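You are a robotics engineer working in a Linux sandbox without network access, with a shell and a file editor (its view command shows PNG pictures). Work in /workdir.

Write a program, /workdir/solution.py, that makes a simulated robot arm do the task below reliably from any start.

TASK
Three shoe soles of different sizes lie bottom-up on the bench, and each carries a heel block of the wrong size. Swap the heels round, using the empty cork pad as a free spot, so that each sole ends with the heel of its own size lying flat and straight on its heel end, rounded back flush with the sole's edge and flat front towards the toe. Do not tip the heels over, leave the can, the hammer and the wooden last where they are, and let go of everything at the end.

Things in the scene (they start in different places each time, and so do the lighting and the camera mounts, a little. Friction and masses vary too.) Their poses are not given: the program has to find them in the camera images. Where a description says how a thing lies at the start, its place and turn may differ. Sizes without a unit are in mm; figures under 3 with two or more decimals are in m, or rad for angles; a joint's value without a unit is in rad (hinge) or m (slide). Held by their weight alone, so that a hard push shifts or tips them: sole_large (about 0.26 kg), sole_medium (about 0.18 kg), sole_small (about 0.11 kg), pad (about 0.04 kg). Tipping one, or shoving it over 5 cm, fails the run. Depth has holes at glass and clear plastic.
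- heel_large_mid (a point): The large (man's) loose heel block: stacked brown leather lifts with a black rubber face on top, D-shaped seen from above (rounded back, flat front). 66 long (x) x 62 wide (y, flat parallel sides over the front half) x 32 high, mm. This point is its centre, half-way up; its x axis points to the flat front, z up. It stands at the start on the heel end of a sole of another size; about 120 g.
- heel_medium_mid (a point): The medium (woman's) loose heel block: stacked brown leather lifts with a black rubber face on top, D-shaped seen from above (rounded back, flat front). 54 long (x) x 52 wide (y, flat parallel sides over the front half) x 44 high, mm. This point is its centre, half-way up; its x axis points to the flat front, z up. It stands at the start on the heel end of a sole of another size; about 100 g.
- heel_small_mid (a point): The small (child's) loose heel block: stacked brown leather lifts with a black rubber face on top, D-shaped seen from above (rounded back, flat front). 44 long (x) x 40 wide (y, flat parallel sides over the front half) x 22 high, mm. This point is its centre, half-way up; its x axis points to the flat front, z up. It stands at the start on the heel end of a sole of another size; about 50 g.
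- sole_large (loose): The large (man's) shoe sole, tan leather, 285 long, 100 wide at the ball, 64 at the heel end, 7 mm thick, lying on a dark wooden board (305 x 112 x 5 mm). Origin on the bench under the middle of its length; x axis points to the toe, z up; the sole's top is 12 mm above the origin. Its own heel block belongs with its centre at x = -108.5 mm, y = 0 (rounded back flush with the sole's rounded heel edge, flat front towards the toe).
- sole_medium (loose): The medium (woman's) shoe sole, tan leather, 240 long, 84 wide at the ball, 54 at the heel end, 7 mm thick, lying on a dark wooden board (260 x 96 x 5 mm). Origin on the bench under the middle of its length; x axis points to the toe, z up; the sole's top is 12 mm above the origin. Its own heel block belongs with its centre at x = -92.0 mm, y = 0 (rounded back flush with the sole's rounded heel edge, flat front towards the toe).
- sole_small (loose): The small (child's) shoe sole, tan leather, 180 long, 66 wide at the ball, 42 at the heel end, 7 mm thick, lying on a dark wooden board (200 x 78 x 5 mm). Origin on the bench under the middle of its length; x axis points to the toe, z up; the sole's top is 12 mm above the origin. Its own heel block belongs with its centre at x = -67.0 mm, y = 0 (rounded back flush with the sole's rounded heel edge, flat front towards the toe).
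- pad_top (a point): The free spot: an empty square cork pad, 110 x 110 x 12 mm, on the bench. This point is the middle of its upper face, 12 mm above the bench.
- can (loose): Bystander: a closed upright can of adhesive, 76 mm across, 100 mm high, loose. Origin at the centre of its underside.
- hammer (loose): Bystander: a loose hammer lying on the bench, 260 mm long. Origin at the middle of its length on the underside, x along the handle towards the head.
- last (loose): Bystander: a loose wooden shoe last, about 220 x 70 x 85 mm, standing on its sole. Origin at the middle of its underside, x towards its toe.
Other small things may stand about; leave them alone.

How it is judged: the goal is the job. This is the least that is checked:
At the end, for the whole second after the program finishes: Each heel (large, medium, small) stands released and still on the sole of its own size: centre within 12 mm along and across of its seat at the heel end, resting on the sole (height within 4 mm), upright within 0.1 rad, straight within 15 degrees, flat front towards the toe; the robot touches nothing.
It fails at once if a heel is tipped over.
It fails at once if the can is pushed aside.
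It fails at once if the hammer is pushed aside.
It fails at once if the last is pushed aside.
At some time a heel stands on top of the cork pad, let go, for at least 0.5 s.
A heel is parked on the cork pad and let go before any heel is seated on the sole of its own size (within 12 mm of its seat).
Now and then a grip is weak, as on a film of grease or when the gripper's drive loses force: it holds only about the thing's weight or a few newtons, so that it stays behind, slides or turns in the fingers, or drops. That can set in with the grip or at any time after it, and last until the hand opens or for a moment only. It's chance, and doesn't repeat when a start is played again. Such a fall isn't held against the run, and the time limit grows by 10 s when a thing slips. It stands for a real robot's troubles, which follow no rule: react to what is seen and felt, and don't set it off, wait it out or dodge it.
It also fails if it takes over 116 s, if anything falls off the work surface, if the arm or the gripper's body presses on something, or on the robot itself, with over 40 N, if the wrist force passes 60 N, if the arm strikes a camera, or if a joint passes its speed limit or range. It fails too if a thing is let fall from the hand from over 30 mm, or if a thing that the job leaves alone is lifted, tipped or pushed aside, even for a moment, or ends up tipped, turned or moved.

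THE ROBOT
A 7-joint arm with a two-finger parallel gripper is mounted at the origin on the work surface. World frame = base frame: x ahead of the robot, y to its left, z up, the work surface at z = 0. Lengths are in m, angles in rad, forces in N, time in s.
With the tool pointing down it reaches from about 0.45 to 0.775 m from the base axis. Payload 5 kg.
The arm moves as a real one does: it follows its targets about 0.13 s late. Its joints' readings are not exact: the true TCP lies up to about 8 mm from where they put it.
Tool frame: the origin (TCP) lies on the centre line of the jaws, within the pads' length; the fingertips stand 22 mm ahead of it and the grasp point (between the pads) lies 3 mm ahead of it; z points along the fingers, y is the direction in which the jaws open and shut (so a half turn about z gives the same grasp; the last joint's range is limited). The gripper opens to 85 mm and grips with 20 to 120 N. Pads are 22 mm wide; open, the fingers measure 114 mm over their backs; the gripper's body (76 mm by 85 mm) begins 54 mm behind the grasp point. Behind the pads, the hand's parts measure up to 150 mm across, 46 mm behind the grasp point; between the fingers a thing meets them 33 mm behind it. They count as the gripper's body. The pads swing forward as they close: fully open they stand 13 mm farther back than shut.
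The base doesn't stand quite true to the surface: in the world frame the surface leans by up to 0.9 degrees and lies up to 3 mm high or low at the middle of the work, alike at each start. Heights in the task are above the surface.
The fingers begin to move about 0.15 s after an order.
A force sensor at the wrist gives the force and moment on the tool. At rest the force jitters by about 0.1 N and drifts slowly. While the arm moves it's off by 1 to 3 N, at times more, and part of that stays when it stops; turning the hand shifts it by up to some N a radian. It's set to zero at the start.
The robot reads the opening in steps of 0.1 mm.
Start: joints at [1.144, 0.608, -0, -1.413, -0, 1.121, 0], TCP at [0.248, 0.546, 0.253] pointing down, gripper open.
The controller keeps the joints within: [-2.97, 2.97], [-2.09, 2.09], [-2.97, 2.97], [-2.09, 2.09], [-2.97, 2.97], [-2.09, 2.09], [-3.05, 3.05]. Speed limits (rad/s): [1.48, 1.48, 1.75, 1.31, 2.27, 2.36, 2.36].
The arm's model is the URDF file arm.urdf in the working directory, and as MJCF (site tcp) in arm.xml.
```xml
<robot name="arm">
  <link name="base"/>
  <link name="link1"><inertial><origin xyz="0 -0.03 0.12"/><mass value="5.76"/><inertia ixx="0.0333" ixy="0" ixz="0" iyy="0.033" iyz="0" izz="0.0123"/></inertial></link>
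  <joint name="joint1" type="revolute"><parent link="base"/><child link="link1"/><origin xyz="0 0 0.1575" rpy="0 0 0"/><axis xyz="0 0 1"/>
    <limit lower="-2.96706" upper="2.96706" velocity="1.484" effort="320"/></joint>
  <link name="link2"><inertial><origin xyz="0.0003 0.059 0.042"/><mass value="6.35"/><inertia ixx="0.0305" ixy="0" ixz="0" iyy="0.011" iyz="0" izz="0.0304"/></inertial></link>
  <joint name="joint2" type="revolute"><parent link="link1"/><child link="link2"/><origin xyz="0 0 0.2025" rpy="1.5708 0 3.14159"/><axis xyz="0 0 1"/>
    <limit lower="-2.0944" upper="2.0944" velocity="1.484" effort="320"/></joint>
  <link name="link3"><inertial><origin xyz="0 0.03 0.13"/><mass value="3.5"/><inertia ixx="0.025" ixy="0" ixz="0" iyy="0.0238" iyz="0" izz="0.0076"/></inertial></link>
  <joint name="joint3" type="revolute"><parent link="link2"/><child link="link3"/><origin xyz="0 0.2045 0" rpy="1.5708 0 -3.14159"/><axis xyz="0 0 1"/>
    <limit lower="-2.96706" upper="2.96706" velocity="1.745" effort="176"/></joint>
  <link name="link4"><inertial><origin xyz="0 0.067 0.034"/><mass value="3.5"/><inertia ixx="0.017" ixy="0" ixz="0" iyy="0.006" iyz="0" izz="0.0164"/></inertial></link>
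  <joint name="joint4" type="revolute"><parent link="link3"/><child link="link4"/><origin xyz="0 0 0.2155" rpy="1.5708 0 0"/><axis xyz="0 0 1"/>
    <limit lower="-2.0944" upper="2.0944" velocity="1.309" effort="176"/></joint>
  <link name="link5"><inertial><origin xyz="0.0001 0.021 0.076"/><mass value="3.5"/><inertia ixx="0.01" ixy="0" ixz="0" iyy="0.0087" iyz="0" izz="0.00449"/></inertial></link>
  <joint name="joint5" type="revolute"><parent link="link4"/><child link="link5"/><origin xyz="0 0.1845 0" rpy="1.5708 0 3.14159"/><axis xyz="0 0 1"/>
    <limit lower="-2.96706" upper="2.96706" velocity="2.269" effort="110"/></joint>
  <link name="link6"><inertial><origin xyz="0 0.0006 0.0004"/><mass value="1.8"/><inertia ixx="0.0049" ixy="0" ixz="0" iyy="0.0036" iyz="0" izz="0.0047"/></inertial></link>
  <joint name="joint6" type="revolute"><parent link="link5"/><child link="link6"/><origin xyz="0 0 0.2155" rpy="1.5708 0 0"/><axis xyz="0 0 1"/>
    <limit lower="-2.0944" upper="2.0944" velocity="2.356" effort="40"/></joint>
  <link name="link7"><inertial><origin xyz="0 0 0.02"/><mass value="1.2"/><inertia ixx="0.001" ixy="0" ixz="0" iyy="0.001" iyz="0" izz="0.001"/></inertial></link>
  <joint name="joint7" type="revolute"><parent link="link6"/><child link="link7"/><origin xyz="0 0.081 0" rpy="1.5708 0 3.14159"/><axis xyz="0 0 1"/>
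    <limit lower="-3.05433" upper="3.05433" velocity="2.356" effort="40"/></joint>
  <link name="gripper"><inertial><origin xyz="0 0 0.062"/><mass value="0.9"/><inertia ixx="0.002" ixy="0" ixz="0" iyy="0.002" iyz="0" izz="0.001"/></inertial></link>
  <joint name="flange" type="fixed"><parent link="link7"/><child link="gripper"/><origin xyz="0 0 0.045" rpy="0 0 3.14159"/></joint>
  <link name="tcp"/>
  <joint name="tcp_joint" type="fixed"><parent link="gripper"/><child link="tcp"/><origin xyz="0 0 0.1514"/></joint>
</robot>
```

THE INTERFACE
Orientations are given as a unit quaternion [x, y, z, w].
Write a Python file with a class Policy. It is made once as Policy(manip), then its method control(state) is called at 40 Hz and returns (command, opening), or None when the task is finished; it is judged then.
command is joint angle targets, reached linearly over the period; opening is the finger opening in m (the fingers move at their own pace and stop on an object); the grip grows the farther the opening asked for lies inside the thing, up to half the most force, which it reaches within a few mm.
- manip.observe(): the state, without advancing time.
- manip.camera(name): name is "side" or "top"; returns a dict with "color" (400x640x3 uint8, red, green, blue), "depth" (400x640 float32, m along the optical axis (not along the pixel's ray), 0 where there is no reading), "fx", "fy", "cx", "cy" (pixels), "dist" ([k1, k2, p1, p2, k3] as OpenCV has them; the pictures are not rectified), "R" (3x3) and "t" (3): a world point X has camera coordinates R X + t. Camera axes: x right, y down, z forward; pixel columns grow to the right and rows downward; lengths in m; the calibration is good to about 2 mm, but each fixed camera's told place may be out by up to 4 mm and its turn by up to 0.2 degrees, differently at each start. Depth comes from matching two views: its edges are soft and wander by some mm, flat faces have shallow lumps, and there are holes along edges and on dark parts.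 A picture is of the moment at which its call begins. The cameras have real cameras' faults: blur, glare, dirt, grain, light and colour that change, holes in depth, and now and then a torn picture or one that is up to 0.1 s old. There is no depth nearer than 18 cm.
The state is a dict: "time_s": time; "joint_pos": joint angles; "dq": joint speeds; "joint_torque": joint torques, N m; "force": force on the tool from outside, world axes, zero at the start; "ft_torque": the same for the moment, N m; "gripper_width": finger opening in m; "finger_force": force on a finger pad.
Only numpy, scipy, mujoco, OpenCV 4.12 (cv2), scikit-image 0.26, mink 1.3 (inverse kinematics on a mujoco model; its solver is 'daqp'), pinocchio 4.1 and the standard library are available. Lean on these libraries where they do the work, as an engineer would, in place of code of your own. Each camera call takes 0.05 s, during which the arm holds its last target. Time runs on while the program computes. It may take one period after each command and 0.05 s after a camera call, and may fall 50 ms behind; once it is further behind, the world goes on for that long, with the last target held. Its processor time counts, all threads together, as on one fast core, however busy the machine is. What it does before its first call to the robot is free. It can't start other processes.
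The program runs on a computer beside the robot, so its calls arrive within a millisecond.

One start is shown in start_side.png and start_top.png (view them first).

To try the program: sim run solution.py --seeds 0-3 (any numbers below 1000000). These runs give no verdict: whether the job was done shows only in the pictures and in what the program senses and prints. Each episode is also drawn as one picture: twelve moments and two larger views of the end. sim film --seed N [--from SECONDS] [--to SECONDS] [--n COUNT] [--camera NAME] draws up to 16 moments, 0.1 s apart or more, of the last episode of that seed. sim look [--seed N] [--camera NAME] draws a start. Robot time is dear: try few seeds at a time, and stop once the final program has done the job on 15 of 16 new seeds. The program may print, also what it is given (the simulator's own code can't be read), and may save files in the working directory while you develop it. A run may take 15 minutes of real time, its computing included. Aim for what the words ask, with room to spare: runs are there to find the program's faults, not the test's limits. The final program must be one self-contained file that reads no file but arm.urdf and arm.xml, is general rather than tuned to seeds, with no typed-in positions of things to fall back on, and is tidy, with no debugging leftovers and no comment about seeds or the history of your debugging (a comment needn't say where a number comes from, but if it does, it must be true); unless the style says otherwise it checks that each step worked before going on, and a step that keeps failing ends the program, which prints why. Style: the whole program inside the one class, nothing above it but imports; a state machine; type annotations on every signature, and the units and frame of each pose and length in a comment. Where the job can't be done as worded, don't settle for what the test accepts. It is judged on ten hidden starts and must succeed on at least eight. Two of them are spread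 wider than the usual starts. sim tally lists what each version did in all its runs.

View /workdir/start_side.png

View /workdir/start_top.png

```bash
cd /workdir; ls -la; cat arm.xml; sim --help; nproc; python -V
```

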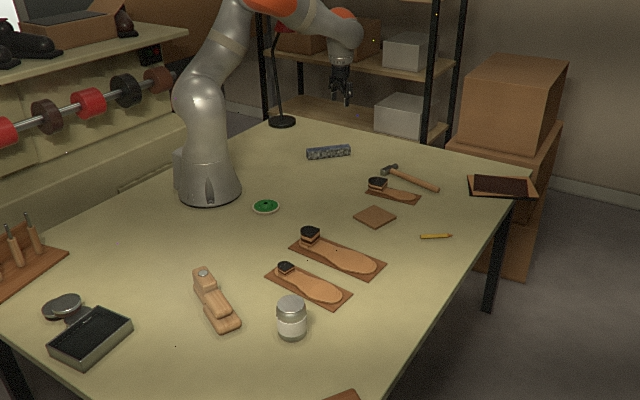

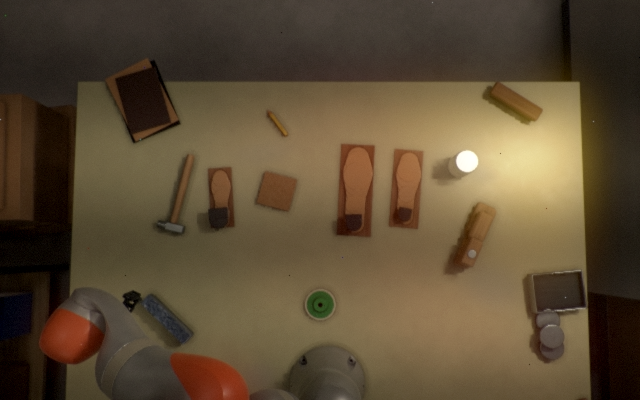

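```text
total 708
drwxr-xr-x  3 agent agent   4096 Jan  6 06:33 .
drwxr-xr-x 23 root  root    4096 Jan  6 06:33 ..
-rw-r--r--  1 agent agent   3293 Jan  1  1970 arm.urdf
-rw-r--r--  1 agent agent   2247 Jan  1  1970 arm.xml
drwxr-xr-x  2 agent agent   4096 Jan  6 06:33 pics
-rw-r--r--  1 agent agent 382762 Jan  1  1970 start_side.png
-rw-r--r--  1 agent agent 315398 Jan  1  1970 start_top.png
<mujoco model="arm">
  <compiler angle="radian" eulerseq="XYZ"/>
  <worldbody>
    <body name="link1" pos="0 0 0.1575" euler="0 0 0">
      <joint name="joint1" axis="0 0 1" range="-2.96706 2.96706" armature="6.59"/>
      <inertial pos="0 -0.03 0.12" mass="5.76" fullinertia="0.0333 0.033 0.0123 0 0 0"/>
      <body name="link2" pos="0 0 0.2025" euler="1.5708 0 3.14159">
        <joint name="joint2" axis="0 0 1" range="-2.0944 2.0944" armature="6.58"/>
        <inertial pos="0.0003 0.059 0.042" mass="6.35" fullinertia="0.0305 0.011 0.0304 0 0 0"/>
        <body name="link3" pos="0 0.2045 0" euler="1.5708 0 -3.14159">
          <joint name="joint3" axis="0 0 1" range="-2.96706 2.96706" armature="3.12"/>
          <inertial pos="0 0.03 0.13" mass="3.5" fullinertia="0.025 0.0238 0.0076 0 0 0"/>
          <body name="link4" pos="0 0 0.2155" euler="1.5708 0 0">
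            <joint name="joint4" axis="0 0 1" range="-2.0944 2.0944" armature="3.12"/>
            <inertial pos="0 0.067 0.034" mass="3.5" fullinertia="0.017 0.006 0.0164 0 0 0"/>
            <body name="link5" pos="0 0.1845 0" euler="1.5708 0 3.14159">
              <joint name="joint5" axis="0 0 1" range="-2.96706 2.96706" armature="1.76"/>
              <inertial pos="0.0001 0.021 0.076" mass="3.5" fullinertia="0.01 0.0087 0.00449 0 0 0"/>
              <body name="link6" pos="0 0 0.2155" euler="1.5708 0 0">
                <joint name="joint6" axis="0 0 1" range="-2.0944 2.0944" armature="0.512"/>
                <inertial pos="0 0.0006 0.0004" mass="1.8" fullinertia="0.0049 0.0036 0.0047 0 0 0"/>
                <body name="link7" pos="0 0.081 0" euler="1.5708 0 3.14159">
                  <joint name="joint7" axis="0 0 1" range="-3.05433 3.05433" armature="0.504"/>
                  <inertial pos="0 0 0.02" mass="1.2" fullinertia="0.001 0.001 0.001 0 0 0"/>
                  <body name="gripper" pos="0 0 0.045" euler="0 0 3.14159">
                    <inertial pos="0 0 0.062" mass="0.9" diaginertia="0.002 0.002 0.001"/>
                    <site name="tcp" pos="0 0 0.1514"/>
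                  </body>
                </body>
              </body>
            </body>
          </body>
        </body>
      </body>
    </body>
  </worldbody>
</mujoco>usage: sim [-h] {run,look,film,tally} ...

positional arguments:
  {run,look,film,tally}

options:
  -h, --help            show this help message and exit
4
Python 3.13.15
```

```bash
cd /workdir; for c in run look film tally; do sim $c --help; done; ls pics; sim tally
```

```text
usage: sim run [-h] [--seeds SEEDS] [--film] program

positional arguments:
  program

options:
  -h, --help     show this help message and exit
  --seeds SEEDS
  --film
usage: sim look [-h] [--seed SEED] [--camera CAMERA]

options:
  -h, --help       show this help message and exit
  --seed SEED
  --camera CAMERA
usage: sim film [-h] [--seed SEED] [--from START] [--to STOP] [--n N]
                [--camera CAMERA]

options:
  -h, --help       show this help message and exit
  --seed SEED
  --from START
  --to STOP
  --n N
  --camera CAMERA
usage: sim tally [-h] [program]

positional arguments:
  program

options:
  -h, --help  show this help message and exit
no runs yet
```

```bash
cd /workdir; mkdir -p data; cat > cap.py <<'E'
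import numpy as np, pickle, os, time
class Policy:
    def __init__(s, m):
        s.m=m
    def control(s, st):
        d={'state':st,'top':[s.m.camera('top') for _ in range(5)],'side':[s.m.camera('side') for _ in range(5)]}
        c=d['top'][0]
        name='data/cap_%d.pkl'%int(time.time()*1000)
        pickle.dump(d,open(name,'wb'))
        print(name, st, s.m.observe()['time_s'])
        for k in ('top','side'):
            print({a:b for a,b in d[k][0].items() if a not in('color','depth')})
        return None
E
time sim run cap.py --seeds 0-7; ls data pics
```

```text
seed 0: ran (1.8 s)
  peaks (forces smoothed over 0.04 s; joint_speed as a share of its limit): {'wrist_N': 0.04, 'joint_speed': 0.0}
  printed:
    data/cap_1799217239524.pkl {'time_s': 0.0, 'joint_pos': array([ 1.14398351e+00,  6.07790880e-01,  3.19185419e-05, -1.41319334e+00,
           -1.58720550e-07,  1.12055814e+00,  3.15034741e-05]), 'dq': array([-0.00169995, -0.00078347, -0.00107157,  0.00046826,  0.00106572,
            0.0033346 ,  0.00014197]), 'joint_torque': array([ 2.39177125e-01, -5.79213704e+01, -2.64872896e-01,  2.39577213e+01,
           -6.24063793e-01, -1.63353003e-02,  1.18570310e-02]), 'force': array([0., 0., 0.]), 'ft_torque': array([-0.00230075, -0.00148821, -0.00346069]), 'finger_force': 0.0, 'gripper_width': 0.085342} 0.5
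    {'fx': 507.1111111111111, 'fy': 507.1111111111111, 'cx': 324.72222222222223, 'cy': 212.83333333333334, 'dist': array([-0.0007,  0.    ,  0.    ,  0.    ,  0.    ]), 'R': array([[-0.00591614, -0.99986189,  0.01553059],
           [-0.99721325,  0.00474402, -0.0744528 ],
           [ 0.07436884, -0.01592778, -0.9971036 ]]), 't': array([0.00224092, 0.53602035, 1.63247237])}
    {'fx': 512.1111111111111, 'fy': 512.1111111111111, 'cx': 324.9444444444444, 'cy': 211.94444444444443, 'dist': array([-0.0057,  0.    ,  0.    ,  0.    ,  0.    ]), 'R': array([[ 0.83188517,  0.55494551,  0.00159573],
           [ 0.29656415, -0.44212723, -0.84650648],
           [-0.46905945,  0.70466942, -0.53237603]]), 't': array([-0.44595103, -0.11021646,  1.99479383])}
seed 1: ran (1.8 s)
  peaks (forces smoothed over 0.04 s; joint_speed as a share of its limit): {'wrist_N': 0.04, 'joint_speed': 0.0}
  printed:
    data/cap_1799217239167.pkl {'time_s': 0.0, 'joint_pos': array([ 1.14400371e+00,  6.07809387e-01,  3.75637286e-06, -1.41321344e+00,
            5.54580422e-06,  1.12061155e+00, -8.41121743e-06]), 'dq': array([-0.00147984, -0.00022447,  0.0018002 ,  0.00177042,  0.00125467,
            0.00219206,  0.0005732 ]), 'joint_torque': array([ 2.40904639e-01, -5.79085161e+01, -2.58693343e-01,  2.39730230e+01,
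           -6.12613306e-01, -1.13983311e-02,  1.16557665e-02]), 'force': array([0., 0., 0.]), 'ft_torque': array([ 0.00341504, -0.00781346,  0.00231169]), 'finger_force': 0.0, 'gripper_width': 0.085342} 0.5
    {'fx': 507.1111111111111, 'fy': 507.1111111111111, 'cx': 324.72222222222223, 'cy': 212.83333333333334, 'dist': array([-0.0007,  0.    ,  0.    ,  0.    ,  0.    ]), 'R': array([[-0.02019974, -0.99972351,  0.01203677],
           [-0.99652254,  0.01915872, -0.08109114],
           [ 0.08083811, -0.01363294, -0.99663401]]), 't': array([0.02353052, 0.53312728, 1.65276248])}
    {'fx': 512.1111111111111, 'fy': 512.1111111111111, 'cx': 324.9444444444444, 'cy': 211.94444444444443, 'dist': array([-0.0057,  0.    ,  0.    ,  0.    ,  0.    ]), 'R': array([[ 0.84260382,  0.53756264, -0.03232973],
           [ 0.26769575, -0.47017882, -0.84099397],
           [-0.46728769,  0.6999702 , -0.54007771]]), 't': array([-0.45548031, -0.09195009,  1.99122519])}
seed 2: ran (1.8 s)
  peaks (forces smoothed over 0.04 s; joint_speed as a share of its limit): {'wrist_N': 0.04, 'joint_speed': 0.0}
  printed:
    data/cap_1799217238383.pkl {'time_s': 0.0, 'joint_pos': array([ 1.14403089e+00,  6.07810078e-01,  1.67442636e-05, -1.41319523e+00,
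           -1.64246598e-05,  1.12062775e+00,  5.04679949e-06]), 'dq': array([ 0.00074357,  0.00037609,  0.00107707, -0.00062909,  0.00106885,
            0.00142403,  0.00010792]), 'joint_torque': array([ 2.38945228e-01, -5.79203149e+01, -2.77905179e-01,  2.39575811e+01,
           -6.20542208e-01, -1.54628942e-02, -2.04697567e-03]), 'force': array([0., 0., 0.]), 'ft_torque': array([ 0.00086007,  0.00448703, -0.0024438 ]), 'finger_force': 0.0, 'gripper_width': 0.085342} 0.5
    {'fx': 507.1111111111111, 'fy': 507.1111111111111, 'cx': 324.72222222222223, 'cy': 212.83333333333334, 'dist': array([-0.0007,  0.    ,  0.    ,  0.    ,  0.    ]), 'R': array([[ 0.01497819, -0.99933121,  0.03335854],
           [-0.99682805, -0.01753203, -0.07763028],
           [ 0.07816321, -0.03208997, -0.99642398]]), 't': array([-0.00882269,  0.53889736,  1.6567431 ])}
    {'fx': 512.1111111111111, 'fy': 512.1111111111111, 'cx': 324.9444444444444, 'cy': 211.94444444444443, 'dist': array([-0.0057,  0.    ,  0.    ,  0.    ,  0.    ]), 'R': array([[ 0.8306378 ,  0.55680946,  0.00201771],
           [ 0.3121466 , -0.46264754, -0.82977211],
           [-0.46109148,  0.6898699 , -0.55809871]]), 't': array([-0.44848341, -0.13307392,  1.996505  ])}
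seed 3: ran (1.8 s)
  peaks (forces smoothed over 0.04 s; joint_speed as a share of its limit): {'wrist_N': 0.04, 'joint_speed': 0.0}
  printed:
    data/cap_1799217238488.pkl {'time_s': 0.0, 'joint_pos': array([ 1.14401130e+00,  6.07806445e-01, -3.42527003e-06, -1.41319752e+00,
            3.27246329e-05,  1.12060091e+00,  1.14145065e-05]), 'dq': array([-4.21284434e-05,  6.73163916e-04, -1.22018240e-04, -2.78628227e-04,
            3.39608027e-04,  1.33663992e-04, -8.83743596e-05]), 'joint_torque': array([ 2.51995739e-01, -5.79148257e+01, -2.71194067e-01,  2.39458418e+01,
           -6.20876398e-01, -8.00190963e-03,  1.43385233e-02]), 'force': array([0., 0., 0.]), 'ft_torque': array([-0.00227286, -0.00315969, -0.00483171]), 'finger_force': 0.0, 'gripper_width': 0.085342} 0.5
    {'fx': 507.1111111111111, 'fy': 507.1111111111111, 'cx': 324.72222222222223, 'cy': 212.83333333333334, 'dist': array([-0.0007,  0.    ,  0.    ,  0.    ,  0.    ]), 'R': array([[ 0.02332717, -0.99969266,  0.00839236],
           [-0.99812438, -0.0237642 , -0.05641791],
           [ 0.05660001, -0.00706055, -0.99837197]]), 't': array([0.012839  , 0.51677588, 1.66816781])}
    {'fx': 512.1111111111111, 'fy': 512.1111111111111, 'cx': 324.9444444444444, 'cy': 211.94444444444443, 'dist': array([-0.0057,  0.    ,  0.    ,  0.    ,  0.    ]), 'R': array([[ 0.83016012,  0.55751663, -0.00306218],
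           [ 0.29730168, -0.44732476, -0.84351187],
           [-0.47164168,  0.69933953, -0.53710181]]), 't': array([-0.4313077 , -0.10494655,  1.97115396])}
seed 4: ran (1.8 s)
  peaks (forces smoothed over 0.04 s; joint_speed as a share of its limit): {'wrist_N': 0.04, 'joint_speed': 0.0}
  printed:
    data/cap_1799217249208.pkl {'time_s': 0.0, 'joint_pos': array([ 1.14400847e+00,  6.07810237e-01,  1.10418545e-05, -1.41318133e+00,
            9.75824006e-06,  1.12059953e+00, -3.24073693e-05]), 'dq': array([-6.29934090e-04, -8.28505566e-04, -5.16003013e-04,  8.23252565e-04,
            9.16903213e-04,  7.47997650e-04, -9.22770548e-05]), 'joint_torque': array([ 2.43558233e-01, -5.79307180e+01, -2.75891461e-01,  2.39599384e+01,
           -6.26723999e-01,  1.45958970e-03, -5.16093917e-03]), 'force': array([0., 0., 0.]), 'ft_torque': array([ 0.0089745 , -0.00644586,  0.00963759]), 'finger_force': 0.0, 'gripper_width': 0.085342} 0.5
    {'fx': 507.1111111111111, 'fy': 507.1111111111111, 'cx': 324.72222222222223, 'cy': 212.83333333333334, 'dist': array([-0.0007,  0.    ,  0.    ,  0.    ,  0.    ]), 'R': array([[ 0.01337053, -0.99990067,  0.00445748],
           [-0.99642918, -0.01369552, -0.08331459],
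           [ 0.08336736, -0.00332761, -0.99651333]]), 't': array([0.01020407, 0.53887274, 1.65551546])}
    {'fx': 512.1111111111111, 'fy': 512.1111111111111, 'cx': 324.9444444444444, 'cy': 211.94444444444443, 'dist': array([-0.0057,  0.    ,  0.    ,  0.    ,  0.    ]), 'R': array([[ 0.82150045,  0.57017519, -0.00610349],
           [ 0.30007746, -0.44139971, -0.84564757],
           [-0.48486134,  0.69286835, -0.53370679]]), 't': array([-0.41202125, -0.10018194,  2.03376248])}
seed 5: ran (1.8 s)
  peaks (forces smoothed over 0.04 s; joint_speed as a share of its limit): {'wrist_N': 0.04, 'joint_speed': 0.0}
  printed:
    data/cap_1799217249253.pkl {'time_s': 0.0, 'joint_pos': array([ 1.14401282e+00,  6.07788825e-01,  5.79100770e-06, -1.41322832e+00,
            1.35943902e-05,  1.12057416e+00, -3.85236472e-05]), 'dq': array([-0.00093302, -0.00149435,  0.00063275,  0.00044479,  0.00100309,
           -0.00084891, -0.00096498]), 'joint_torque': array([ 2.48919748e-01, -5.79338401e+01, -2.64110250e-01,  2.39399251e+01,
           -6.29043596e-01, -1.86552499e-02,  1.71026949e-02]), 'force': array([0., 0., 0.]), 'ft_torque': array([-0.00075845,  0.00203013,  0.00325431]), 'finger_force': 0.0, 'gripper_width': 0.085342} 0.5
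    {'fx': 507.1111111111111, 'fy': 507.1111111111111, 'cx': 324.72222222222223, 'cy': 212.83333333333334, 'dist': array([-0.0007,  0.    ,  0.    ,  0.    ,  0.    ]), 'R': array([[-0.01482184, -0.99954389,  0.02631214],
           [-0.99739955,  0.0129236 , -0.07090223],
           [ 0.07052984, -0.02729462, -0.99713617]]), 't': array([0.00998441, 0.52456818, 1.64909383])}
    {'fx': 512.1111111111111, 'fy': 512.1111111111111, 'cx': 324.9444444444444, 'cy': 211.94444444444443, 'dist': array([-0.0057,  0.    ,  0.    ,  0.    ,  0.    ]), 'R': array([[ 0.84247393,  0.53790733, -0.02988954],
           [ 0.26626962, -0.46398011, -0.84488043],
           [-0.46833552,  0.70383106, -0.53411953]]), 't': array([-0.44215425, -0.07229598,  1.9884434 ])}
seed 6: ran (1.8 s)
  peaks (forces smoothed over 0.04 s; joint_speed as a share of its limit): {'wrist_N': 0.04, 'joint_speed': 0.0}
  printed:
    data/cap_1799217247886.pkl {'time_s': 0.0, 'joint_pos': array([ 1.14398170e+00,  6.07785508e-01,  5.06161635e-06, -1.41320619e+00,
           -2.31357112e-05,  1.12062427e+00, -3.58405438e-06]), 'dq': array([-9.55059090e-05, -9.46340099e-04, -3.05306404e-04,  9.34589415e-04,
            6.45967913e-04,  6.56035737e-04,  5.02689024e-05]), 'joint_torque': array([ 2.54459341e-01, -5.79091822e+01, -2.64324315e-01,  2.39600273e+01,
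           -6.34723603e-01, -8.87392812e-03,  2.68111335e-03]), 'force': array([0., 0., 0.]), 'ft_torque': array([0.00394828, 0.00143682, 0.00183124]), 'finger_force': 0.0, 'gripper_width': 0.085342} 0.5
    {'fx': 507.1111111111111, 'fy': 507.1111111111111, 'cx': 324.72222222222223, 'cy': 212.83333333333334, 'dist': array([-0.0007,  0.    ,  0.    ,  0.    ,  0.    ]), 'R': array([[ 0.01196058, -0.99979101,  0.01657962],
           [-0.99797369, -0.01297183, -0.06229164],
           [ 0.06249369, -0.01580098, -0.99792027]]), 't': array([-0.01137424,  0.53930762,  1.6522643 ])}
    {'fx': 512.1111111111111, 'fy': 512.1111111111111, 'cx': 324.9444444444444, 'cy': 211.94444444444443, 'dist': array([-0.0057,  0.    ,  0.    ,  0.    ,  0.    ]), 'R': array([[ 0.82105226,  0.57063947,  0.01561351],
           [ 0.31272902, -0.426745  , -0.84858073],
           [-0.47757067,  0.70161193, -0.52883547]]), 't': array([-0.42643357, -0.10216051,  2.00653841])}
seed 7: ran (1.8 s)
  peaks (forces smoothed over 0.04 s; joint_speed as a share of its limit): {'wrist_N': 0.04, 'joint_speed': 0.0}
  printed:
    data/cap_1799217250411.pkl {'time_s': 0.0, 'joint_pos': array([ 1.14398910e+00,  6.07810926e-01,  7.58911325e-07, -1.41323607e+00,
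            9.92102969e-06,  1.12058070e+00, -4.64552330e-06]), 'dq': array([-1.26597197e-04, -2.79584749e-05,  1.41025933e-03, -3.94389415e-04,
            8.94279043e-04,  1.63838699e-03, -6.55944520e-04]), 'joint_torque': array([ 2.65552966e-01, -5.79292282e+01, -2.85703075e-01,  2.39719226e+01,
           -6.27669123e-01, -3.01550314e-02,  1.28017982e-02]), 'force': array([0., 0., 0.]), 'ft_torque': array([-0.00481956,  0.00322759,  0.00874373]), 'finger_force': 0.0, 'gripper_width': 0.085342} 0.5
    {'fx': 507.1111111111111, 'fy': 507.1111111111111, 'cx': 324.72222222222223, 'cy': 212.83333333333334, 'dist': array([-0.0007,  0.    ,  0.    ,  0.    ,  0.    ]), 'R': array([[ 0.02890521, -0.99956851,  0.00522389],
           [-0.99618155, -0.0292372 , -0.08226488],
           [ 0.08238212, -0.00282606, -0.99659681]]), 't': array([0.00705053, 0.53239154, 1.63557923])}
    {'fx': 512.1111111111111, 'fy': 512.1111111111111, 'cx': 324.9444444444444, 'cy': 211.94444444444443, 'dist': array([-0.0057,  0.    ,  0.    ,  0.    ,  0.    ]), 'R': array([[ 0.84610964,  0.53191119, -0.03419019],
           [ 0.26470759, -0.47501309, -0.83922134],
           [-0.46263201,  0.70102286, -0.54271408]]), 't': array([-0.4395813 , -0.09576444,  1.99757602])}
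8 run
data:
cap_1799217238383.pkl
cap_1799217238488.pkl
cap_1799217239167.pkl
cap_1799217239524.pkl
cap_1799217247886.pkl
cap_1799217249208.pkl
cap_1799217249253.pkl
cap_1799217250411.pkl

pics:

real	0m23.783s
user	0m0.025s
sys	0m0.015s
```

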